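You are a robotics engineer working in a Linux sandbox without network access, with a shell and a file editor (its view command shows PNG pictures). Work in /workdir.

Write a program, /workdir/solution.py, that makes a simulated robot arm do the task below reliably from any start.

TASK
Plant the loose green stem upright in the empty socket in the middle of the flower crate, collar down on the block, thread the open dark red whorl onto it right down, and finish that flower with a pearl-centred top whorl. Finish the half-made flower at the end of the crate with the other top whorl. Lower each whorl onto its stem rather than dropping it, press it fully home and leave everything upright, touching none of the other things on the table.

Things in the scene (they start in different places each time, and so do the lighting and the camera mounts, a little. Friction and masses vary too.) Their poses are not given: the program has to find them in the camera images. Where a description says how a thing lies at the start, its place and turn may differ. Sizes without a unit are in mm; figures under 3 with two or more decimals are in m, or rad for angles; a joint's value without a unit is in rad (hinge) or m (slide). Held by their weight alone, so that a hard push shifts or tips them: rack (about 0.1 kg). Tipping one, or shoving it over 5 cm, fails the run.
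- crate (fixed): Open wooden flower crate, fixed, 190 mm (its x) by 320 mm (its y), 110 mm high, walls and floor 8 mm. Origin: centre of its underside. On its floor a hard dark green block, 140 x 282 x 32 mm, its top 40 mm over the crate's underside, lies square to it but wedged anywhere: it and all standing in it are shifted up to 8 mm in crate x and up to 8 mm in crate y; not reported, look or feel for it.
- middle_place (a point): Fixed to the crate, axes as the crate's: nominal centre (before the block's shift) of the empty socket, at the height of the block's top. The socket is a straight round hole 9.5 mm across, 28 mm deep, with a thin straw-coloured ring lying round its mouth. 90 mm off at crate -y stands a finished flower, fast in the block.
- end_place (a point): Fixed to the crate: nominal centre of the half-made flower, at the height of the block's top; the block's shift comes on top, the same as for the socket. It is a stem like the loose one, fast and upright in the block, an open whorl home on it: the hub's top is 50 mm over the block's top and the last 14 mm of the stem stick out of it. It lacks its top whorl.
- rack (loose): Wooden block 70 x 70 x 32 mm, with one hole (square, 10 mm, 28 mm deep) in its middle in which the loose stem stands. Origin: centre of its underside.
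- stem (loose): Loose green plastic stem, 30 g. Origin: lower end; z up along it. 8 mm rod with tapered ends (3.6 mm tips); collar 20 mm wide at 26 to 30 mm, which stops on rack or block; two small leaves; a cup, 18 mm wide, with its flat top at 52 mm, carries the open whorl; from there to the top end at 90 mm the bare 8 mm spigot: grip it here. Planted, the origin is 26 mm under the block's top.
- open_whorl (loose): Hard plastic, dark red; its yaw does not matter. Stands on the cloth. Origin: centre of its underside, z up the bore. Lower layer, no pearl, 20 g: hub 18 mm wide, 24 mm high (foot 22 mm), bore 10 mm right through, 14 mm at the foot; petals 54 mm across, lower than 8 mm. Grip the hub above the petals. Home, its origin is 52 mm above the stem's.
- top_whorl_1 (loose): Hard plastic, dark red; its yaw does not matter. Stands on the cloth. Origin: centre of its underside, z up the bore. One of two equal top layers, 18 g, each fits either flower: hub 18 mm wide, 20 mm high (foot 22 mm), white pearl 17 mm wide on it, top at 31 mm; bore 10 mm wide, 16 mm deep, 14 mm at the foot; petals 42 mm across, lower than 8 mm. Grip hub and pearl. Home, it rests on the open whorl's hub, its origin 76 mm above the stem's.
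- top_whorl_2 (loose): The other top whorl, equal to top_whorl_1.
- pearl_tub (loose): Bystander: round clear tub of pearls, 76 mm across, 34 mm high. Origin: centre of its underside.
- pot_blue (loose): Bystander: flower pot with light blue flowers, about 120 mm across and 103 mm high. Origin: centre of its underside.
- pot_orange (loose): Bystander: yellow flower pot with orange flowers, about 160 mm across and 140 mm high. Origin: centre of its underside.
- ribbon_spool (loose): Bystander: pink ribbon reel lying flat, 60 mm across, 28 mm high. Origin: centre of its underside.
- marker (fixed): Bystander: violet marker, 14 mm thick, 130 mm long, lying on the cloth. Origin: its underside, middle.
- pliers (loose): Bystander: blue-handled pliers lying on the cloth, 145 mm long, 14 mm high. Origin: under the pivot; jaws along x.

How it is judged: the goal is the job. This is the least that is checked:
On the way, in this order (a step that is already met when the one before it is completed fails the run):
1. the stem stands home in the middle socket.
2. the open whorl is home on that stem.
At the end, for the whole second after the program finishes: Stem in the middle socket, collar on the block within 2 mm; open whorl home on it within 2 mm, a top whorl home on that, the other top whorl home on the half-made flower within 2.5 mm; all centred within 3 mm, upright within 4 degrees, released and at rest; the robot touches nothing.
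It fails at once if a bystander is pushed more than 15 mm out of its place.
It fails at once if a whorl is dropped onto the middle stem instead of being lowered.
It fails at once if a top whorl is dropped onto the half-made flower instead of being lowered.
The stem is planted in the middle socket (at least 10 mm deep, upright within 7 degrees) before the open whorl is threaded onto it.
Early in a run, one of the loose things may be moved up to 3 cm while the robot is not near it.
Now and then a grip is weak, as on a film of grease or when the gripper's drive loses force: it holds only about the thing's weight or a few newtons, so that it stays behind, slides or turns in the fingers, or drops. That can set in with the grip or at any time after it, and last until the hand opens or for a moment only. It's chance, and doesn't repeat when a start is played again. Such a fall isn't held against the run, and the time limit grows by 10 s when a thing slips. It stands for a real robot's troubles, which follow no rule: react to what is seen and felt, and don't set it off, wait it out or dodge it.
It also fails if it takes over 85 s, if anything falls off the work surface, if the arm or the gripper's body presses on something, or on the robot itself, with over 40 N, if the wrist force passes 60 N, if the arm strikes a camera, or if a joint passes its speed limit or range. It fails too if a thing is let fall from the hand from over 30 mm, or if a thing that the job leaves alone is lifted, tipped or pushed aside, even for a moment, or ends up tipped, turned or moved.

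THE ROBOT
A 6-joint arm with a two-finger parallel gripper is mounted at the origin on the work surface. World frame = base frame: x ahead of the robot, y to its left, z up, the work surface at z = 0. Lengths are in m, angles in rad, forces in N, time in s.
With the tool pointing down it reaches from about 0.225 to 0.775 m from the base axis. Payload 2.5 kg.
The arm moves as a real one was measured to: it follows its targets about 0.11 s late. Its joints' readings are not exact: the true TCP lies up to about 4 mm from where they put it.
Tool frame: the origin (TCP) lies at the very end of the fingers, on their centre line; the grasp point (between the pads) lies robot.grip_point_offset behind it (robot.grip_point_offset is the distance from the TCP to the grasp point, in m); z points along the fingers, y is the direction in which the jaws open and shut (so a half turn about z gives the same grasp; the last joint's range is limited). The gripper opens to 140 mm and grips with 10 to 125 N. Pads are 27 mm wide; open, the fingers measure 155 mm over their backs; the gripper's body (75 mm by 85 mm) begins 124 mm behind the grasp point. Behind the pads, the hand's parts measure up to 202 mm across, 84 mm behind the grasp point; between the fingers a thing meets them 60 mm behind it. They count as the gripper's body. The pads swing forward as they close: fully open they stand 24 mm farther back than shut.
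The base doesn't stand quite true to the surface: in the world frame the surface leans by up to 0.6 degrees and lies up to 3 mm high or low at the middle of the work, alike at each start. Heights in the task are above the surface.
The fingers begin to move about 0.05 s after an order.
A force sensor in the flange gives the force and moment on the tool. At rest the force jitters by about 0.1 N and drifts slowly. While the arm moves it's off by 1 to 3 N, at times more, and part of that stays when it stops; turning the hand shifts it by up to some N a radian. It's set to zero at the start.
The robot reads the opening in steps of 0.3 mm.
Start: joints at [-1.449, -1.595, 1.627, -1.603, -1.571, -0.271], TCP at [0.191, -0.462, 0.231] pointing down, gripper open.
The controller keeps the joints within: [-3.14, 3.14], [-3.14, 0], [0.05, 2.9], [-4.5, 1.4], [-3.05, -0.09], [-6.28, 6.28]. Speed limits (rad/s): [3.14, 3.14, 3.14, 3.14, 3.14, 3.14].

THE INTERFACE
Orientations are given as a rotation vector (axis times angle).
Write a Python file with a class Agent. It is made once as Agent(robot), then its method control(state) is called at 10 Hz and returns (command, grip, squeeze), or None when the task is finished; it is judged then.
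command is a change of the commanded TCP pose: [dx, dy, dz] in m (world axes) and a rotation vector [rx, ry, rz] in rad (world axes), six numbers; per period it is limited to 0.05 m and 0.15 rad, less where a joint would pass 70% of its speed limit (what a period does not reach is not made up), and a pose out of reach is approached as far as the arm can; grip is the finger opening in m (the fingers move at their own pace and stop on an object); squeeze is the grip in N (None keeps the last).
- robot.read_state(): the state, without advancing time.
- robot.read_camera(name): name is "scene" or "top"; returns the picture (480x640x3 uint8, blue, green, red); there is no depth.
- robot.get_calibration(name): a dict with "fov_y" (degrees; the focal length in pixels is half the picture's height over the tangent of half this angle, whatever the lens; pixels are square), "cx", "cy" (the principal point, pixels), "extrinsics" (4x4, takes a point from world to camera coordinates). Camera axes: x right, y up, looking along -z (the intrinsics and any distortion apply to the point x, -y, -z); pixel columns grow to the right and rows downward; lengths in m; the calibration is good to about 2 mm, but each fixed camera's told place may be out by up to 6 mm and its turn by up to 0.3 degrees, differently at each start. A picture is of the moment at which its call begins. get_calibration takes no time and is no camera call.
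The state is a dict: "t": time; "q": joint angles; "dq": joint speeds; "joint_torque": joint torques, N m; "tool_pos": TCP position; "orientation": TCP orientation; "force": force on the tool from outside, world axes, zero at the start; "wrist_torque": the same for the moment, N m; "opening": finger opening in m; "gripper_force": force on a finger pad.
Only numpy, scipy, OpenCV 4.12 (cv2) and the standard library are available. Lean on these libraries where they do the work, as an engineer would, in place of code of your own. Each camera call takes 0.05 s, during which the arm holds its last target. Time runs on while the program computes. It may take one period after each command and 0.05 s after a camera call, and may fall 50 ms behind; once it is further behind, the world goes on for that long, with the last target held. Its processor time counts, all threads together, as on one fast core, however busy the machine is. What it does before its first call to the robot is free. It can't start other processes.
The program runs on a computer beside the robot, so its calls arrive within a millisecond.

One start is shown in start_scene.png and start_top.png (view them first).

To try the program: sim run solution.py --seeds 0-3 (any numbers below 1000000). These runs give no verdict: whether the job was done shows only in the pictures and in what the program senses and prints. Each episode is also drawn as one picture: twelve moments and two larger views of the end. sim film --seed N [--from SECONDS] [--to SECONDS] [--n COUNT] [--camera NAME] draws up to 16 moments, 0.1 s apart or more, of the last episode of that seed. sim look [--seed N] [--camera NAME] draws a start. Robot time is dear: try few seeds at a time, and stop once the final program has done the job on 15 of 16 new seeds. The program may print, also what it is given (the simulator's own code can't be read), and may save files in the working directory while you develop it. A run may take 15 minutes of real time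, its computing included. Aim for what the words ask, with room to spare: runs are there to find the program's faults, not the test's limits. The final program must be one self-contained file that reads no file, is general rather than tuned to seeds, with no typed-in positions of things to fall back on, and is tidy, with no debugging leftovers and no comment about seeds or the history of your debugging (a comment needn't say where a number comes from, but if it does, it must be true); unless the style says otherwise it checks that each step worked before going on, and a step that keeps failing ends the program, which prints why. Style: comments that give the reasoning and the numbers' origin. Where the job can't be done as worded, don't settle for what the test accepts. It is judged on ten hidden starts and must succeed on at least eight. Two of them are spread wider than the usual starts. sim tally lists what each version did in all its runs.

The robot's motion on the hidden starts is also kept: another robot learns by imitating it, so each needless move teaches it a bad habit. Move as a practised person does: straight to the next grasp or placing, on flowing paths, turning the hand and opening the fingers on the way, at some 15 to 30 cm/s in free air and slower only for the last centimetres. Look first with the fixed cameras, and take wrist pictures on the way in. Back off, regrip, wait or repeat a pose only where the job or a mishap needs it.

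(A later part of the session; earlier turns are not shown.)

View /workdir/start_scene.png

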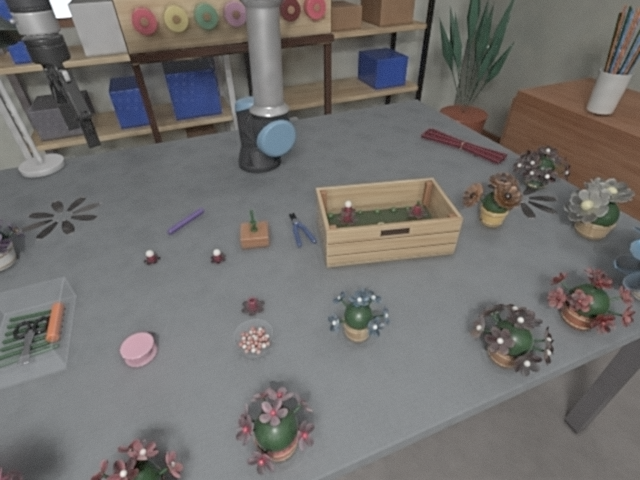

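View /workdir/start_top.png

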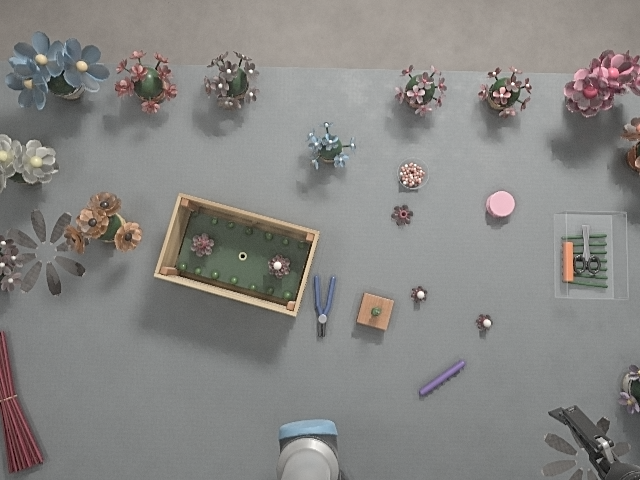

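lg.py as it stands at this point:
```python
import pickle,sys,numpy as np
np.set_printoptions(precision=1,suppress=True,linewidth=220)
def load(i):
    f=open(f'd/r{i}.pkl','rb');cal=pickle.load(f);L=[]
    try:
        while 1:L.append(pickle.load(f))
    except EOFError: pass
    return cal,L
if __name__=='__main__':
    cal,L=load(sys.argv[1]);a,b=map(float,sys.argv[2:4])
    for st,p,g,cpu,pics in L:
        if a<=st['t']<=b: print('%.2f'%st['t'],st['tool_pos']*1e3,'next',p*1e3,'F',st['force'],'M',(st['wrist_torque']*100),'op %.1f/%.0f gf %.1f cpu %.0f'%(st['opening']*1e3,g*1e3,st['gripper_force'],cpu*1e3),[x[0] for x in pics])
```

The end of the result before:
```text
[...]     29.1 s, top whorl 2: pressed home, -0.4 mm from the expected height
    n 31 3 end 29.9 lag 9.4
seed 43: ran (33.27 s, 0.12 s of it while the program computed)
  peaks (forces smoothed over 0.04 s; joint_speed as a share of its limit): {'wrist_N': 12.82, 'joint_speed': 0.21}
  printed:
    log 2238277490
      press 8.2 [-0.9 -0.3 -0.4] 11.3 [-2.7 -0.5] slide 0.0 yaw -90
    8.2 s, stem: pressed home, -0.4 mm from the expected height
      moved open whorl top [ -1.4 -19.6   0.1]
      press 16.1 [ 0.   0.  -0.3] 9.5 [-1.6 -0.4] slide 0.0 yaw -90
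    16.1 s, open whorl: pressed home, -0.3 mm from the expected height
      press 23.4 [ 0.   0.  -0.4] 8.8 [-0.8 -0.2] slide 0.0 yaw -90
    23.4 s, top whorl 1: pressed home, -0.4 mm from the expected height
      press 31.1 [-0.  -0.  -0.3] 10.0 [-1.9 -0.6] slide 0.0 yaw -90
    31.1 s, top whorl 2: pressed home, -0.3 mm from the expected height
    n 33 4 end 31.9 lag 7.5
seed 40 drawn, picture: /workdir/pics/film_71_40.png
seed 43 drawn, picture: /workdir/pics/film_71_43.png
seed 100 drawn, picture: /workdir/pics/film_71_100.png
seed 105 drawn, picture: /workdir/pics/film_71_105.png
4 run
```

```bash
cd /workdir && python lg.py 2238254083 10.5 31.3 | cut -c1-150; sim film --seed 100 --from 14 --to 31 --n 16
```

```text
10.56 [ 384.3 -251.7  112.7] next [ 374.7 -285.    67. ] F [2.  0.4 1.8] M [-5.3 -0.8 -0.6] op 38.0/38 gf 0.0 cpu 0 []
10.66 [ 379.1 -271.    91.9] next [ 373.6 -289.4   44. ] F [1.3 1.1 0.1] M [-10.4   1.9  -0.4] op 38.0/38 gf 0.0 cpu 1 []
10.76 [ 375.6 -283.3   67.6] next [ 373.4 -289.8   27.2] F [-0.4  1.5  1.1] M [-12.6   3.8  -1. ] op 38.0/38 gf 0.0 cpu 0 []
10.86 [ 373.9 -288.4   45.4] next [ 373.4 -289.8   17.2] F [ 1.2  2.1 -0.5] M [-4.4  2.8 -1.5] op 38.0/38 gf 0.0 cpu 0 []
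10.96 [ 373.4 -289.5   28.8] next [ 373.4 -289.8   13.8] F [0.6 2.3 0.7] M [ 0.9  0.3 -0.1] op 38.0/38 gf 0.0 cpu 0 []
11.06 [ 373.3 -289.6   18.7] next [ 373.4 -289.8   13.8] F [1.1 1.8 0.2] M [ 1.4 -0.3  0.1] op 38.0/0 gf 0.0 cpu 0 []
11.16 [ 373.3 -289.7   14.7] next [ 373.4 -289.8   13.8] F [ 1.4  2.9 -0.1] M [ 2.2 -0.7 -0.4] op 28.1/0 gf 0.0 cpu 0 []
11.26 [ 373.5 -289.8   14. ] next [ 373.4 -289.8   17.2] F [1.6 3.  2.9] M [16.5  9.   0.9] op 15.6/0 gf 20.7 cpu 2 []
11.36 [ 373.4 -289.8   14.5] next [ 373.4 -289.8   27.2] F [ 1.8  2.8 -0.2] M [ 4.3 -1.7  0.2] op 15.6/0 gf 20.5 cpu 0 []
11.46 [ 373.3 -289.6   18.4] next [ 373.5 -289.8   43.9] F [ 2.7  2.4 -0.9] M [ 3.8 -0.1  0.2] op 15.6/0 gf 20.3 cpu 2 []
11.56 [ 373.3 -289.6   28.4] next [ 374.2 -287.    67. ] F [ 2.3  2.5 -1.5] M [ 2.1 -1.2  0.3] op 16.6/0 gf 6.6 cpu 3 []
11.66 [ 373.6 -289.2   44.9] next [ 377.2 -275.6   92. ] F [ 0.5  3.3 -2.8] M [-0.9  0.7 -0.4] op 16.6/0 gf 6.3 cpu 1 []
11.76 [ 374.8 -285.4   67.1] next [ 382.4 -255.9  112.8] F [ 1.8  1.2 -0.5] M [-12.8   2.4  -0. ] op 16.6/0 gf 6.3 cpu 1 []
11.86 [ 378.  -274.2   90.9] next [ 388.8 -231.6  127.8] F [0.5 0.5 0.5] M [-13.5   1.8   0.2] op 16.6/0 gf 6.3 cpu 0 []
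11.96 [ 383.2 -255.4  111.3] next [ 395.7 -205.2  138.4] F [1.1 2.1 1.1] M [-7.3  1.2 -1.8] op 16.6/0 gf 6.3 cpu 2 []
12.06 [ 389.4 -231.6  126.7] next [ 402.9 -177.8  145.9] F [1.2 2.1 0.9] M [-2.5  0.6  0.1] op 16.6/0 gf 6.3 cpu 0 []
12.16 [ 396.3 -205.5  137.6] next [ 410.3 -149.9  151. ] F [1.6 1.6 2.2] M [-1.  -0.9  0.1] op 16.6/0 gf 6.3 cpu 0 []
12.26 [ 403.5 -178.2  145.3] next [ 417.7 -121.8  154.5] F [1.6 2.1 0.9] M [ 1.  -1.1  0.2] op 16.6/0 gf 6.3 cpu 0 []
12.36 [ 410.8 -150.4  150.6] next [425.1 -93.5 156.7] F [ 1.5  2.8 -1. ] M [ 1.4 -1.   0.6] op 16.6/0 gf 6.3 cpu 0 []
12.46 [ 418.2 -122.3  154.2] next [432.6 -65.2 157.8] F [1.  2.4 0.7] M [ 0.6 -0.5  0.6] op 16.6/0 gf 6.3 cpu 1 []
12.56 [425.6 -94.  156.4] next [440.1 -36.9 158. ] F [ 1.7  2.6 -0.6] M [ 1.7 -0.  -0. ] op 16.6/0 gf 6.3 cpu 0 []
12.66 [433.  -65.8 157.5] next [447.5  -8.5 158. ] F [ 1.3  2.9 -0.7] M [ 1.2 -1.1 -0.1] op 16.6/0 gf 6.3 cpu 1 []
12.76 [440.5 -37.4 158. ] next [455.   19.8 158. ] F [ 1.4  0.4 -0.5] M [ 0.1 -1.1  0. ] op 16.6/0 gf 6.3 cpu 3 []
12.86 [447.9  -9.1 158. ] next [462.5  48.1 158. ] F [ 1.2  2.4 -0.7] M [ 1.3 -1.2  0.1] op 16.6/0 gf 6.3 cpu 0 []
12.96 [455.3  19.2 158.1] next [469.9  76.5 158. ] F [ 2.5 -0.4 -0.6] M [ 1.  -0.9  0.4] op 16.6/0 gf 6.3 cpu 0 []
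13.06 [462.8  47.5 158.1] next [477.4 104.8 158. ] F [1.2 0.7 1.4] M [-0.8 -1.2  0.7] op 16.6/0 gf 6.3 cpu 0 []
13.16 [470.3  75.8 158.1] next [484.9 133.2 158. ] F [ 1.5  2.1 -0.4] M [ 0.4 -0.6 -0.3] op 16.6/0 gf 6.3 cpu 3 []
13.26 [477.7 104.1 158.1] next [492.2 161.  157.8] F [0.2 1.7 0.4] M [-0.5  0.1 -0.2] op 16.6/0 gf 6.3 cpu 0 []
13.36 [485.1 132.4 158.1] next [498.1 183.3 155.4] F [ 1.   1.6 -0.9] M [ 1.  -2.1  1.1] op 16.6/0 gf 6.3 cpu 1 []
13.46 [492.2 159.2 157.5] next [502.  198.1 149.3] F [2.7 3.2 0.4] M [ 9.8 -3.7 -1.4] op 16.6/0 gf 6.3 cpu 2 []
13.56 [497.8 181.2 154.8] next [503.2 202.9 138.9] F [3.1 2.8 0.7] M [13.5 -3.9  0.4] op 16.6/0 gf 6.3 cpu 3 []
13.66 [501.5 195.7 148.5] next [503.2 202.9 126.2] F [1.7 3.7 1.7] M [17.6 -4.9 -0.3] op 16.6/0 gf 6.3 cpu 0 []
13.76 [503.  201.6 138.4] next [503.2 202.9 119.9] F [2.1 2.6 0.7] M [10.5 -3.5  0.4] op 16.6/0 gf 6.3 cpu 2 []
13.86 [503.  202.7 127.5] next [503.2 202.9 117.9] F [ 3.   2.  -0.4] M [0.7 0.3 0.4] op 16.6/0 gf 6.3 cpu 3 []
13.96 [503.  202.8 120.9] next [503.2 202.9 115.9] F [1.9 1.6 0.6] M [ 0.5 -0.9  0.5] op 16.6/0 gf 6.3 cpu 0 []
14.06 [503.1 202.9 118. ] next [503.2 202.9 113.9] F [1.8 2.1 0.2] M [ 1.1 -0.1  0.5] op 16.6/0 gf 6.3 cpu 1 []
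14.16 [503.2 202.9 115.9] next [503.2 202.9 111.9] F [1.4 1.6 0.3] M [-0.5  0.6 -0.3] op 16.6/0 gf 6.3 cpu 1 []
14.26 [503.2 202.9 113.9] next [503.2 202.9 109.9] F [ 1.4  1.6 -0. ] M [ 1.3  0.9 -0.3] op 16.6/0 gf 6.3 cpu 1 []
14.36 [503.2 202.9 111.9] next [503.2 202.9 107.9] F [0.6 1.6 0.2] M [-0.2 -0.1 -0.1] op 16.6/0 gf 6.3 cpu 0 []
14.46 [503.2 202.9 110. ] next [503.2 202.9 105.9] F [1.2 1.3 0.2] M [-0.4 -0.3 -0.1] op 16.6/0 gf 6.3 cpu 0 []
14.56 [503.2 202.9 108. ] next [503.2 202.9 101.9] F [1.5 1.2 1. ] M [-0.3  0.2  0. ] op 16.6/0 gf 6.3 cpu 0 []
14.66 [503.3 202.9 105.6] next [503.2 202.9  97.9] F [1.  1.3 0.7] M [-0.7 -0.3 -0.6] op 16.6/0 gf 6.3 cpu 0 []
14.76 [503.2 202.9 101.9] next [503.2 202.9  93.9] F [1.4 2.6 0.5] M [-0.9 -0.  -0.7] op 16.6/0 gf 6.3 cpu 2 []
14.86 [503.2 202.9  98. ] next [503.2 202.9  89.9] F [0.3 2.2 0.8] M [-0.2 -0.2 -0.3] op 16.6/0 gf 6.3 cpu 3 []
14.96 [503.2 202.9  94. ] next [503.2 202.9  85.9] F [1.5 1.9 0.3] M [-1.7 -1.2 -0. ] op 16.6/0 gf 6.3 cpu 1 []
15.06 [503.2 202.9  90. ] next [503.2 202.9  81.9] F [0.9 2.4 0.4] M [-1.4  0.1 -0.3] op 16.6/0 gf 6.3 cpu 0 []
15.16 [503.2 202.9  86. ] next [503.2 202.9  79.9] F [ 0.7  1.1 -0.1] M [-1.9 -1.   0.9] op 16.6/0 gf 6.3 cpu 0 []
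15.26 [503.2 202.9  82.4] next [503.2 202.9  78.9] F [ 1.4  1.1 -0.3] M [-2.5  0.3 -0.1] op 16.6/0 gf 6.3 cpu 4 []
15.36 [503.1 202.9  80.2] next [503.2 202.9  77.9] F [ 1.7  1.8 -0.2] M [-1.6 -0.6 -0.6] op 16.6/0 gf 6.3 cpu 3 []
15.46 [503.2 202.9  79. ] next [503.2 202.9  76.9] F [1.6 2.5 0.3] M [-1.2  0.4  1. ] op 16.6/0 gf 6.3 cpu 0 []
15.56 [503.2 202.9  77.9] next [503.2 202.9  75.9] F [1.4 1.2 1.6] M [-2.7  1.1  0.2] op 16.6/0 gf 6.4 cpu 1 []
15.66 [503.3 202.9  77. ] next [503.2 202.9  74.9] F [1.4 1.5 1.6] M [-3.8  0.7  0.6] op 16.6/0 gf 6.6 cpu 0 []
15.76 [503.3 202.9  76. ] next [503.2 202.9  73.9] F [1.4 1.5 1.9] M [-4.   0.7  0.6] op 16.6/0 gf 6.3 cpu 3 []
15.86 [503.3 202.9  75. ] next [503.2 202.9  72.9] F [1.7 2.  1.7] M [-3.9 -1.4  0. ] op 16.6/0 gf 6.3 cpu 0 []
15.96 [503.3 202.9  74. ] next [503.2 202.9  71.9] F [1.8 2.1 1.1] M [-2.6 -0.4 -0.1] op 16.6/0 gf 6.3 cpu 3 []
16.06 [503.3 202.9  73. ] next [503.2 202.9  70.9] F [1.6 1.7 1.6] M [-3.9 -0.3 -0.4] op 16.9/0 gf 6.3 cpu 2 []
16.16 [503.3 202.9  72. ] next [503.2 202.9  69.9] F [1.1 1.8 1.4] M [-4.4 -0.4 -0.3] op 16.9/0 gf 6.3 cpu 2 []
16.26 [503.3 202.9  71. ] next [503.2 202.9  68.9] F [1.6 2.2 1.5] M [-5.  -0.3  0.1] op 16.9/0 gf 6.3 cpu 4 []
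16.36 [503.4 202.9  70.1] next [503.2 202.9  67.9] F [1.4 2.1 4.9] M [-9.1 12.3  0. ] op 16.9/0 gf 6.7 cpu 3 []
16.46 [503.8 202.9  69.6] next [503.2 202.9  71.5] F [ 1.   1.2 12.9] M [-21.2  28.   -0.3] op 16.9/0 gf 7.9 cpu 330 []
16.56 [503.9 202.9  69.8] next [503.2 202.9  81.9] F [2.7 2.  6.2] M [-11.8 -15.2   1.1] op 17.6/0 gf 3.7 cpu 0 []
16.66 [503.  202.8  72.9] next [503.2 202.9  99.2] F [ 2.3  2.  -1. ] M [ 0.9  1.  -0.1] op 16.9/0 gf 1.6 cpu 0 []
16.76 [503.  202.8  83.1] next [503.2 202.9 121.7] F [ 1.4  1.2 -1.3] M [ 0.6 -0.4 -0.5] op 16.9/0 gf 3.6 cpu 0 []
16.86 [503.1 202.8 100. ] next [503.3 202.1 138.7] F [ 0.5  2.1 -1.4] M [1.5 0.  0.3] op 16.6/0 gf 6.1 cpu 0 []
16.96 [503.5 202.7 120.4] next [504.9 193.2 149.9] F [1.4 1.9 1.5] M [ 2.  -1.4  0.2] op 16.6/0 gf 6.1 cpu 0 []
17.06 [504.  200.5 137.3] next [508.2 174.1 156.4] F [1.1 3.7 1.6] M [13.9  2.6 -1. ] op 16.6/0 gf 6.1 cpu 0 []
17.16 [505.6 191.2 148.8] next [513.  147.2 158. ] F [1.3 3.2 1.1] M [19.4  3.8  0. ] op 16.6/0 gf 6.1 cpu 0 []
17.26 [508.9 172.6 155.3] next [518.2 117.7 158. ] F [2.9 4.6 0.8] M [16.7  1.7 -0.4] op 16.6/0 gf 6.1 cpu 0 []
17.36 [513.5 146.9 157.6] next [523.3  88.3 158. ] F [ 1.4  2.2 -0.2] M [ 7.   0.1 -0.1] op 16.6/0 gf 6.1 cpu 0 []
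17.46 [518.6 118.1 158. ] next [528.5  58.9 158. ] F [ 1.7  1.1 -0.4] M [ 2.3 -1.8 -0.2] op 16.6/0 gf 6.1 cpu 0 []
17.56 [523.7  88.7 158. ] next [533.7  29.4 157.9] F [2.9 1.8 0.9] M [ 0.6 -2.6  0.5] op 16.6/0 gf 6.1 cpu 0 []
17.66 [528.9  59.3 158. ] next [538.9   0.  156. ] F [2.5 1.9 1.2] M [ 0.8 -0.1 -0.2] op 16.6/0 gf 6.1 cpu 0 []
17.76 [534.1  29.9 157.5] next [544.  -29.  151.1] F [1.4 3.5 2.6] M [ 1.2 -2.  -0.9] op 16.6/0 gf 6.1 cpu 2 []
17.86 [539.3   0.6 155.4] next [548.9 -57.1 142.2] F [1.5 2.1 1.1] M [ 1.6 -1.6  0.4] op 16.6/0 gf 6.2 cpu 1 []
17.96 [544.4 -28.3 150.4] next [553.4 -82.7 127.6] F [1.5 2.2 1.8] M [-0.1 -0.5 -0.5] op 16.6/0 gf 6.2 cpu 0 []
18.06 [549.4 -56.1 141.2] next [ 557.  -103.1  106.2] F [1.4 3.9 2.1] M [-2.1 -2.  -0.7] op 16.6/0 gf 6.2 cpu 1 []
18.16 [553.8 -81.3 126.4] next [ 559.2 -115.4   79.6] F [2.9 2.3 0.9] M [-7.5 -3.5 -0.3] op 16.6/0 gf 6.2 cpu 1 []
18.26 [ 557.3 -101.3  105.4] next [ 559.9 -119.6   55.7] F [2.  0.7 0.9] M [-14.3  -2.9  -0. ] op 16.6/0 gf 6.2 cpu 0 []
18.36 [ 559.2 -113.6   80.2] next [ 560.  -120.    38.3] F [2.1 0.1 1. ] M [-14.5  -2.2   0.8] op 16.6/0 gf 6.2 cpu 0 []
18.46 [ 559.7 -118.6   57.1] next [ 560. -120.   28.] F [-0.2  0.5 -1.8] M [-7.  -0.1 -0.3] op 16.6/0 gf 6.2 cpu 0 []
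18.56 [ 559.8 -119.8   39.9] next [ 560.  -120.    24.4] F [ 1.3  1.3 -1.2] M [-0.3  0.2 -0.2] op 16.6/0 gf 6.2 cpu 0 []
18.66 [ 559.7 -119.9   29.5] next [ 560.  -120.    23.2] F [ 0.6  2.1 -0. ] M [ 1.2  0.7 -0.1] op 16.6/0 gf 6.2 cpu 0 []
18.76 [ 559.8 -119.9   25. ] next [ 560. -120.   22.] F [1.3 2.2 0.4] M [ 1.  -0.7  0.1] op 16.6/0 gf 6.2 cpu 0 []
18.86 [ 559.9 -120.    23.2] next [ 560.  -120.    20.8] F [1.5 2.  0.5] M [ 0.8 -0.3 -0.4] op 16.6/0 gf 6.2 cpu 0 []
18.96 [ 560. -120.   22.] next [ 560.  -120.    19.6] F [1.3 1.9 0.3] M [ 0.2  0.  -0.2] op 16.6/0 gf 6.2 cpu 0 []
19.06 [ 560.  -120.    20.8] next [ 560.  -120.    18.4] F [2.  1.9 0.7] M [ 1.3  0.8 -0.1] op 16.6/0 gf 6.2 cpu 0 []
19.16 [ 560.  -120.    19.6] next [ 560.  -120.    17.2] F [1.9 2.5 0.1] M [ 1.8 -0.5 -0.2] op 16.6/0 gf 6.2 cpu 1 []
19.26 [ 560.  -120.    18.4] next [ 560. -120.   16.] F [ 2.   1.9 -0. ] M [ 1.6 -1.1  0.9] op 16.6/0 gf 6.2 cpu 0 []
19.36 [ 560.  -120.    17.2] next [ 560.  -120.    14.8] F [1.9 2.5 0. ] M [ 1.2 -0.8 -0.8] op 16.6/0 gf 6.2 cpu 0 []
19.46 [ 560. -120.   16.] next [ 560.  -120.    13.6] F [1.8 2.4 0.3] M [ 2.2 -0.1 -0.6] op 16.6/0 gf 6.2 cpu 0 []
19.56 [ 560.  -120.    14.9] next [ 560.  -120.    12.4] F [1.7 2.1 1.7] M [ 4.2 -0.3  0.1] op 16.6/0 gf 6.5 cpu 0 []
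19.66 [ 560.1 -120.    13.7] next [ 560.  -120.    11.2] F [1.5 2.8 1.6] M [ 3.1 -0.4 -0.3] op 16.6/0 gf 6.8 cpu 0 []
19.76 [ 560.1 -120.    12.5] next [ 560. -120.   10.] F [1.5 2.4 1.9] M [ 4.3 -0.7 -0.3] op 16.6/0 gf 7.1 cpu 0 []
19.86 [ 560.1 -120.    11.3] next [ 560.  -120.     8.8] F [2.1 2.6 1.9] M [ 3.7 -0.5  1. ] op 16.6/0 gf 7.3 cpu 0 []
19.96 [ 560.1 -120.    10.1] next [ 560.  -120.     7.6] F [1.6 2.  2.3] M [ 3.6 -0.2  0.1] op 16.6/0 gf 7.6 cpu 0 []
20.06 [ 560.1 -120.     8.9] next [ 560.  -120.     6.4] F [1.4 2.1 1.3] M [ 4.  -0.7 -0.6] op 16.6/0 gf 6.5 cpu 0 []
20.16 [ 560.  -120.     7.7] next [ 560.  -120.     5.2] F [0.9 2.7 1.4] M [ 4.2  0.4 -0.4] op 16.9/0 gf 6.3 cpu 1 []
20.26 [ 560.  -120.     6.5] next [ 560.  -120.     4.4] F [1.7 2.3 1.3] M [4.  0.  0.1] op 16.9/0 gf 6.3 cpu 2 []
20.36 [ 560.1 -120.     5.4] next [ 560.  -120.     4.4] F [1.5 2.7 1.8] M [ 5.1  1.1 -0.1] op 16.9/36 gf 6.4 cpu 0 []
20.46 [ 560.  -120.     4.7] next [ 560.  -120.     4.4] F [0.9 2.5 0.5] M [ 1.6  0.4 -0.7] op 26.8/38 gf 0.1 cpu 0 []
20.56 [ 560.  -120.     4.4] next [ 560.  -120.     7.8] F [0.8 2.8 0.6] M [ 2.5  0.3 -0.3] op 38.0/38 gf 0.0 cpu 4 []
20.66 [ 559.9 -120.     5. ] next [ 560.  -120.    17.5] F [1.4 2.5 0.2] M [ 1.  -0.  -0.1] op 38.0/38 gf 0.0 cpu 0 []
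20.76 [ 559.8 -119.9    8.9] next [ 560.  -120.    33.8] F [ 1.3  2.3 -1.4] M [1.5 0.  0.7] op 38.0/38 gf 0.0 cpu 0 []
20.86 [ 559.8 -119.9   18.6] next [ 560.  -120.    56.6] F [ 2.2  1.9 -1.1] M [ 1.6 -0.8  0.9] op 38.0/38 gf 0.0 cpu 1 []
20.96 [ 559.9 -120.    34.8] next [ 560.  -120.    84.9] F [ 0.7  3.2 -0.7] M [ 1.7  0.1 -0.2] op 38.0/38 gf 0.0 cpu 0 []
21.06 [ 560.1 -120.    57.3] next [ 560.  -120.   113.9] F [ 1.3  2.2 -0.9] M [ 2.2  0.  -0. ] op 38.0/38 gf 0.0 cpu 0 []
21.16 [ 560.3 -120.1   84.7] next [ 559.2 -120.8  142.8] F [1.9 2.7 0.1] M [ 2.  -2.1  0.2] op 38.0/38 gf 0.0 cpu 0 []
21.26 [ 560.3 -120.4  113.4] next [ 553.2 -126.3  170.2] F [0.3 1.3 0.1] M [ 2.4 -1.2 -0.9] op 38.0/38 gf 0.0 cpu 0 []
21.36 [ 558.6 -122.   142.1] next [ 541.3 -137.3  192.8] F [1.7 2.2 0.3] M [ 9.9 -8.5 -0.1] op 38.0/38 gf 0.0 cpu 0 []
21.46 [ 552.4 -127.7  168.9] next [ 524.2 -153.2  209.7] F [2.3 3.4 0.5] M [ 10.3 -10.6   0.8] op 38.0/38 gf 0.0 cpu 0 []
21.56 [ 540.7 -138.7  191.4] next [ 504.5 -171.5  220.6] F [1.7 3.5 1.7] M [ 8.8 -9.3 -1.1] op 38.0/38 gf 0.0 cpu 0 []
21.66 [ 524.1 -154.1  208.3] next [ 483.8 -190.7  227. ] F [2.3 2.6 0.4] M [ 5.3 -6.7  0.4] op 38.0/38 gf 0.0 cpu 2 []
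21.76 [ 504.8 -172.   219.5] next [ 462.7 -210.2  230.2] F [2.2 3.4 1.8] M [ 2.8 -3.5 -0.7] op 38.0/38 gf 0.0 cpu 0 []
21.86 [ 484.3 -191.   226.3] next [ 441.5 -229.9  231.2] F [1.5 2.9 0.4] M [ 1.8 -2.5 -0. ] op 38.0/38 gf 0.0 cpu 0 []
21.96 [ 463.2 -210.5  229.8] next [ 420.3 -249.6  231.2] F [2.8 2.5 1.6] M [ 1.2 -0.3 -0.1] op 38.0/38 gf 0.0 cpu 0 []
22.06 [ 442.  -230.1  231. ] next [ 399.1 -269.3  231.2] F [1.1 0.9 1.7] M [1.4 0.  0.1] op 38.0/38 gf 0.0 cpu 0 []
22.16 [ 420.8 -249.8  231.3] next [ 377.8 -289.   231.2] F [ 0.9  2.2 -0.2] M [ 0.2 -0.1 -0.8] op 38.0/38 gf 0.0 cpu 1 []
22.26 [ 399.6 -269.5  231.3] next [ 356.6 -308.7  231.2] F [ 2.4  0.5 -0.7] M [ 2.2 -2.3  0.3] op 38.0/38 gf 0.0 cpu 2 []
22.36 [ 378.3 -289.1  231.3] next [ 335.4 -328.4  231.2] F [1.9 1.4 0.6] M [2.1 0.3 0.2] op 38.0/38 gf 0.0 cpu 4 []
22.46 [ 357.1 -308.8  231.2] next [ 314.1 -348.1  231.2] F [1.8 2.3 0.4] M [ 2.1 -1.4  0.2] op 38.0/38 gf 0.0 cpu 0 []
22.56 [ 335.9 -328.5  231.3] next [ 292.9 -367.8  231.2] F [1.8 1.7 0.6] M [ 2.4 -0.8 -0.9] op 38.0/38 gf 0.0 cpu 0 []
22.66 [ 314.7 -348.2  231.2] next [ 271.7 -387.5  231.2] F [0.9 2.8 1.8] M [ 2.1 -1.8 -0.1] op 38.0/38 gf 0.0 cpu 0 []
22.76 [ 293.5 -367.8  231.2] next [ 250.4 -407.2  231.2] F [1.3 0.9 1.1] M [ 1.6 -1.7 -0.3] op 38.0/38 gf 0.0 cpu 1 []
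22.86 [ 272.3 -387.5  231.2] next [ 229.7 -426.4  231.2] F [1.4 2.8 2.6] M [ 2.2 -2.  -0. ] op 38.0/38 gf 0.0 cpu 1 []
22.96 [ 251.1 -407.1  231.2] next [ 212.9 -441.9  231.2] F [1.  2.5 1.6] M [ 1.  -0.9  0.4] op 38.0/38 gf 0.0 cpu 2 []
23.06 [ 231.  -425.7  231.2] next [ 201.  -453.   231.2] F [ 0.7  2.3 -0.2] M [-3.5  3.8  0.9] op 38.0/38 gf 0.0 cpu 2 []
23.16 [ 214.4 -440.9  231.2] next [ 193.8 -459.7  231.2] F [ 1.5  2.4 -0.2] M [-5.   7.3 -0.7] op 38.0/38 gf 0.0 cpu 0 []
23.26 [ 202.3 -451.9  231.1] next [ 191.4 -461.9  231.2] F [1.8 1.7 0.2] M [-6.   6.5  0.3] op 38.0/38 gf 0.0 cpu 0 []
23.36 [ 195.  -458.6  231.2] next [ 191.4 -461.9  231.2] F [1.5 1.3 0. ] M [-5.1  7.1  1.3] op 38.0/38 gf 0.0 cpu 0 []
23.46 [ 192.  -461.3  231.1] next [ 193.8 -459.7  230.7] F [0.8 1.6 0.1] M [-2.2  3.4 -0. ] op 38.0/38 gf 0.0 cpu 117 ['top']
23.61 [ 191.9 -461.4  231.1] next [ 201.  -453.   229.4] F [1.6 1.9 0.2] M [-0.4  3.3  0.9] op 38.0/38 gf 0.0 cpu 0 []
23.71 [ 194.8 -458.8  230.5] next [ 213.  -441.8  227.1] F [1.1 0.5 0.3] M [-6.7  5.9  0.2] op 38.0/38 gf 0.0 cpu 0 []
23.81 [ 202.1 -452.1  229.1] next [ 229.8 -426.1  223.9] F [1.7 2.  0.1] M [-6.3  6.2  0.4] op 38.0/38 gf 0.0 cpu 2 []
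23.91 [ 214.1 -441.   226.8] next [ 250.6 -406.8  219.9] F [0.8 1.9 0.2] M [-6.   6.4  0.7] op 38.0/38 gf 0.0 cpu 0 []
24.01 [ 230.8 -425.7  223.7] next [ 271.7 -387.1  215.9] F [ 1.3  1.1 -0.7] M [-6.   4.7 -0.6] op 38.0/38 gf 0.0 cpu 0 []
24.11 [ 250.8 -407.2  220. ] next [ 292.9 -367.4  211.9] F [2.6 3.1 0.2] M [ 0.5  1.3 -0.1] op 38.0/38 gf 0.0 cpu 1 []
24.21 [ 271.8 -387.7  216. ] next [ 314.  -347.7  207.9] F [1.6 0.9 1.6] M [ 2.2 -1.1  1.3] op 38.0/38 gf 0.0 cpu 0 []
24.31 [ 293. -368.  212.] next [ 335.2 -328.   203.8] F [0.6 2.1 2.5] M [ 1.6 -0.4 -0.4] op 38.0/38 gf 0.0 cpu 0 []
24.41 [ 314.1 -348.3  208. ] next [ 356.3 -308.3  199.8] F [ 3.1  1.4 -0.7] M [ 0.6 -1.8  0.5] op 38.0/38 gf 0.0 cpu 0 []
24.51 [ 335.2 -328.7  204. ] next [ 377.5 -288.6  195.8] F [ 1.1  1.  -0.3] M [ 1.7 -2.1  0.3] op 38.0/38 gf 0.0 cpu 0 []
24.61 [ 356.4 -309.   199.9] next [ 398.7 -268.9  191.8] F [ 1.   2.6 -0.9] M [ 1.4 -0.8  1. ] op 38.0/38 gf 0.0 cpu 0 []
24.71 [ 377.5 -289.3  195.9] next [ 419.8 -249.2  187.8] F [ 2.8  0.9 -0. ] M [ 1.1 -0.4  0.3] op 38.0/38 gf 0.0 cpu 0 []
24.81 [ 398.6 -269.6  191.9] next [ 441.  -229.5  183.7] F [ 2.2  2.4 -0.2] M [ 0.9 -1.  -0.3] op 38.0/38 gf 0.0 cpu 0 []
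24.91 [ 419.8 -249.9  187.9] next [ 462.  -209.9  179. ] F [1.5 2.6 1.1] M [ 0.5 -1.1  0.1] op 38.0/38 gf 0.0 cpu 1 []
25.01 [ 440.9 -230.3  183.7] next [ 482.8 -190.6  172. ] F [1.7 2.9 1.5] M [ 1.9 -0.5 -1.4] op 38.0/38 gf 0.0 cpu 0 []
25.11 [ 462.  -210.7  178.7] next [ 502.8 -172.   162. ] F [2.1 1.9 1.3] M [ 1.2 -2.3 -0.4] op 38.0/38 gf 0.0 cpu 0 []
25.21 [ 482.7 -191.5  171.6] next [ 521.6 -154.5  148.1] F [0.7 2.  0.6] M [ 2.3 -1.7 -0.9] op 38.0/38 gf 0.0 cpu 2 []
25.31 [ 502.6 -172.9  161.5] next [ 537.9 -139.3  129.4] F [1.8 1.6 0.5] M [ 2.4 -1.9 -0.3] op 38.0/38 gf 0.0 cpu 1 []
25.41 [ 521.2 -155.7  147.5] next [ 550.4 -127.7  105.8] F [1.8 1.9 1.7] M [ 3.9 -5.7  1.5] op 38.0/38 gf 0.0 cpu 0 []
25.51 [ 537.3 -140.6  128.7] next [ 557.8 -120.8   79.1] F [2.2 2.3 1.9] M [ 6.5 -7.4 -0.2] op 38.0/38 gf 0.0 cpu 2 []
25.61 [ 549.6 -129.2  105.5] next [ 560.2 -118.5   56.2] F [2.5 4.7 2. ] M [  9.3 -10.4   1.4] op 38.0/38 gf 0.0 cpu 1 []
25.71 [ 556.8 -122.1   80.1] next [ 560.5 -118.3   39.7] F [1.2 3.4 0.8] M [ 9.2 -8.4  0.3] op 38.0/38 gf 0.0 cpu 2 []
25.81 [ 559.6 -119.1   57.7] next [ 560.5 -118.3   29.8] F [ 1.3  2.7 -0.2] M [ 5.6 -4.   0. ] op 38.0/38 gf 0.0 cpu 0 []
25.91 [ 560.2 -118.3   41.2] next [ 560.5 -118.3   26.4] F [2.3 2.1 0.2] M [ 2.5 -1.1 -0.1] op 38.0/38 gf 0.0 cpu 1 []
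26.01 [ 560.2 -118.2   31.3] next [ 560.5 -118.3   25.2] F [ 1.9  2.3 -0.9] M [1.9 0.3 0.4] op 38.0/38 gf 0.0 cpu 0 []
26.11 [ 560.3 -118.2   27. ] next [ 560.5 -118.3   24. ] F [1.6 1.7 1. ] M [ 0.6 -0.1  0.3] op 38.0/38 gf 0.0 cpu 0 []
26.21 [ 560.4 -118.3   25.3] next [ 560.5 -118.3   22.8] F [0.9 1.9 1. ] M [ 0.8 -0.1 -0.7] op 38.0/38 gf 0.0 cpu 0 []
26.31 [ 560.4 -118.3   24. ] next [ 560.5 -118.3   21.6] F [1.3 2.  0.9] M [ 0.6 -0.6 -0.6] op 38.0/38 gf 0.0 cpu 2 []
26.41 [ 560.5 -118.3   22.8] next [ 560.5 -118.3   20.4] F [1.4 1.5 0.6] M [ 0.2 -1.   0. ] op 38.0/38 gf 0.0 cpu 0 []
26.51 [ 560.5 -118.3   21.6] next [ 560.5 -118.3   19.2] F [2.1 1.6 0.4] M [-0.5 -1.2 -0.3] op 38.0/38 gf 0.0 cpu 2 []
26.61 [ 560.5 -118.3   20.4] next [ 560.5 -118.3   18. ] F [2.  1.8 0.3] M [ 0.5 -0.4 -0.5] op 38.0/38 gf 0.0 cpu 0 []
26.71 [ 560.5 -118.3   19.2] next [ 560.5 -118.3   16.8] F [1.7 2.2 0.6] M [ 0.3 -1.  -0.5] op 38.0/38 gf 0.0 cpu 1 []
26.81 [ 560.5 -118.3   18. ] next [ 560.5 -118.3   15.6] F [1.5 2.  1.2] M [0.1 0.6 0.1] op 38.0/38 gf 0.0 cpu 0 []
26.91 [ 560.5 -118.3   16.8] next [ 560.5 -118.3   14.4] F [1.7 1.6 1.1] M [ 0.6 -0.5  0.2] op 38.0/38 gf 0.0 cpu 1 []
27.01 [ 560.5 -118.3   15.6] next [ 560.5 -118.3   13.2] F [1.7 2.3 0.5] M [ 1.  -0.9  0.3] op 38.0/38 gf 0.0 cpu 1 []
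27.11 [ 560.5 -118.3   14.4] next [ 560.5 -118.3   12.4] F [1.7 1.8 0.8] M [ 1.2 -0.8 -0.8] op 38.0/38 gf 0.0 cpu 0 []
27.21 [ 560.4 -118.3   13.3] next [ 560.5 -118.3   12.4] F [1.7 1.9 0.4] M [ 0.3 -1.1  0.2] op 38.0/0 gf 0.0 cpu 0 []
27.31 [ 560.4 -118.3   12.6] next [ 560.5 -118.3   12.4] F [1.5 2.1 0.3] M [ 2.  -1.2 -0.1] op 28.1/0 gf 0.0 cpu 0 []
27.41 [ 560.5 -118.3   12.5] next [ 560.5 -118.3   15.9] F [1.3 2.6 1.9] M [ 3.6  4.4 -0.8] op 15.6/0 gf 21.1 cpu 7 []
27.51 [ 560.4 -118.2   13.1] next [ 560.5 -118.3   26. ] F [ 1.4  2.1 -0.4] M [ 1.2  1.  -0.7] op 15.6/0 gf 21.0 cpu 1 []
27.61 [ 560.2 -118.2   17.1] next [ 560.5 -118.3   43. ] F [ 1.6  2.2 -0.3] M [0.7 0.2 0.3] op 15.6/0 gf 21.0 cpu 1 []
27.71 [ 560.2 -118.2   27.2] next [ 560.1 -116.3   66.6] F [ 1.8  1.6 -0.8] M [0.  1.3 1.4] op 15.6/0 gf 21.0 cpu 0 []
27.81 [ 560.2 -117.8   44. ] next [ 558.6 -107.8   94.3] F [ 1.8  1.9 -0.3] M [-1.7 -0.9  0.4] op 15.6/0 gf 21.0 cpu 0 []
27.91 [ 559.9 -115.1   67. ] next [555.6 -91.2 118.4] F [ 0.8  1.2 -0. ] M [-9.6 -2.9 -0.6] op 15.6/0 gf 21.0 cpu 0 []
28.01 [ 558.7 -106.4   93.2] next [551.5 -68.1 136.1] F [ 3.1 -1.1  0.6] M [-13.8  -4.3   0.3] op 15.6/0 gf 21.0 cpu 0 []
28.11 [556.  -90.1 116.8] next [546.7 -41.3 147.5] F [0.9 0.1 0.7] M [-11.2  -2.5  -0.8] op 15.6/0 gf 21.0 cpu 2 []
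28.21 [552.  -67.6 134.6] next [541.7 -13.  154.2] F [2.  0.2 0.5] M [-7.7 -2.3 -0.2] op 15.6/0 gf 21.0 cpu 3 []
28.31 [547.3 -41.2 146.4] next [536.5  15.9 157.3] F [1.7 1.9 1.5] M [-3.4 -1.3 -0.3] op 15.6/0 gf 21.0 cpu 0 []
28.41 [542.3 -13.1 153.4] next [531.4  44.9 158. ] F [ 1.1  2.5 -0.2] M [-0.2 -1.1 -0.5] op 15.6/0 gf 21.0 cpu 1 []
28.51 [537.1  15.7 156.8] next [526.2  74.  158. ] F [ 1.3  0.7 -0.6] M [ 1.3 -1.5  0.4] op 15.6/0 gf 21.0 cpu 3 []
28.61 [531.9  44.7 157.9] next [521.  103.1 158. ] F [1.9 0.9 0.9] M [1.5 0.2 1.2] op 15.6/0 gf 21.0 cpu 0 []
28.71 [526.7  73.8 158. ] next [515.8 132.2 158. ] F [ 1.2  1.3 -0.9] M [ 0.8 -0.6 -0. ] op 15.6/0 gf 21.0 cpu 3 []
28.81 [521.5 102.8 158. ] next [510.7 160.6 157.8] F [ 2.6  1.8 -1.2] M [ 1.8 -0.5 -0.2] op 15.6/0 gf 21.0 cpu 3 []
28.91 [516.3 131.7 158. ] next [506.7 183.4 155.3] F [2.3 2.6 1.4] M [ 1.6 -0.  -0.7] op 15.6/0 gf 21.0 cpu 2 []
29.01 [511.4 159.2 157.4] next [504.  198.2 149.1] F [1.8 2.1 0.9] M [9.1 1.4 1.7] op 15.6/0 gf 21.0 cpu 0 []
29.11 [507.4 181.4 154.6] next [503.2 202.9 139. ] F [2.5 3.3 1.1] M [13.5  0.9  0.6] op 15.6/0 gf 21.0 cpu 4 []
29.21 [504.7 195.8 148.4] next [503.2 202.9 126.3] F [1.9 3.1 1. ] M [18.8  2.8  0.7] op 15.6/0 gf 21.0 cpu 0 []
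29.31 [503.6 201.7 138.5] next [503.2 202.9 119.9] F [1.8 2.5 0.1] M [10.1  0.9  0.5] op 15.6/0 gf 21.0 cpu 2 []
29.41 [503.1 202.8 127.6] next [503.2 202.9 117.9] F [ 2.1  2.8 -0. ] M [ 2.6  0.5 -0.2] op 15.6/0 gf 21.0 cpu 4 []
29.51 [503.  202.9 120.9] next [503.2 202.9 115.9] F [ 1.4  2.5 -0.5] M [ 0.2 -0.8  0.9] op 15.6/0 gf 21.0 cpu 0 []
29.61 [503.1 202.9 118. ] next [503.2 202.9 113.9] F [1.4 2.4 0. ] M [1.5 0.3 0.1] op 15.6/0 gf 21.0 cpu 0 []
29.71 [503.2 202.9 115.9] next [503.2 202.9 111.9] F [1.6 2.1 0.1] M [ 1.3 -0.5 -0. ] op 15.6/0 gf 21.0 cpu 2 []
29.81 [503.2 202.9 114. ] next [503.2 202.9 109.9] F [2.3 1.6 0.7] M [-0.  -0.2  0.5] op 15.6/0 gf 21.0 cpu 0 []
29.91 [503.2 202.9 111.9] next [503.2 202.9 107.9] F [ 2.1  1.8 -0.2] M [ 0.6 -1.3  0.2] op 15.6/0 gf 21.0 cpu 3 []
30.01 [503.2 202.9 109.9] next [503.2 202.9 105.9] F [1.8 2.3 0.1] M [0.3 0.5 0.8] op 15.6/0 gf 21.0 cpu 1 []
30.11 [503.2 202.9 108. ] next [503.2 202.9 101.9] F [2.  2.2 0.4] M [ 1.2 -1.   0.4] op 15.6/0 gf 21.0 cpu 0 []
30.21 [503.3 202.9 105.6] next [503.2 202.9  97.9] F [1.7 2.3 0.9] M [ 0.1 -1.6 -0.5] op 15.6/0 gf 21.0 cpu 0 []
30.31 [503.2 202.9 101.9] next [503.2 202.9  93.9] F [1.5 1.5 0.5] M [-1.2 -1.8  0.4] op 15.6/0 gf 21.0 cpu 3 []
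30.41 [503.2 202.9  98. ] next [503.2 202.9  89.9] F [ 2.6  2.4 -0.2] M [ 0.2 -1.   0.1] op 15.6/0 gf 21.0 cpu 0 []
30.51 [503.2 202.9  94. ] next [503.2 202.9  85.9] F [ 1.9  2.5 -0.1] M [ 0.4 -1.9  0.3] op 15.6/0 gf 21.0 cpu 0 []
30.61 [503.2 202.9  90. ] next [503.2 202.9  81.9] F [2.2 1.1 0.6] M [-1.5 -3.4  1.7] op 15.6/0 gf 21.0 cpu 4 []
30.71 [503.2 202.9  86. ] next [503.2 202.9  79.9] F [2.  1.8 0.8] M [-1.  -0.2  0. ] op 15.6/0 gf 21.0 cpu 1 []
30.81 [503.2 202.9  82.4] next [503.2 202.9  78.9] F [ 2.1  1.9 -0.1] M [-1.3 -1.6  0. ] op 15.6/0 gf 21.0 cpu 0 []
30.91 [503.1 202.9  80.2] next [503.2 202.9  77.9] F [2.  1.7 0. ] M [-0.5 -2.3 -0.1] op 15.6/0 gf 21.0 cpu 0 []
31.01 [503.2 202.9  79. ] next [503.2 202.9  76.9] F [1.5 1.7 0.5] M [-2.8 -2.3 -0.8] op 15.6/0 gf 21.0 cpu 3 []
31.11 [503.2 202.9  77.9] next [503.2 202.9  75.9] F [1.4 2.  0.5] M [-3.  -2.1  0.7] op 15.6/0 gf 21.0 cpu 1 []
31.21 [503.5 202.9  77.4] next [503.2 202.9  77.4] F [ 0.3  1.2 10.9] M [-18.8  63.5   0.9] op 15.6/38 gf 21.9 cpu 4 []
picture: /workdir/pics/part_0_100.png
```

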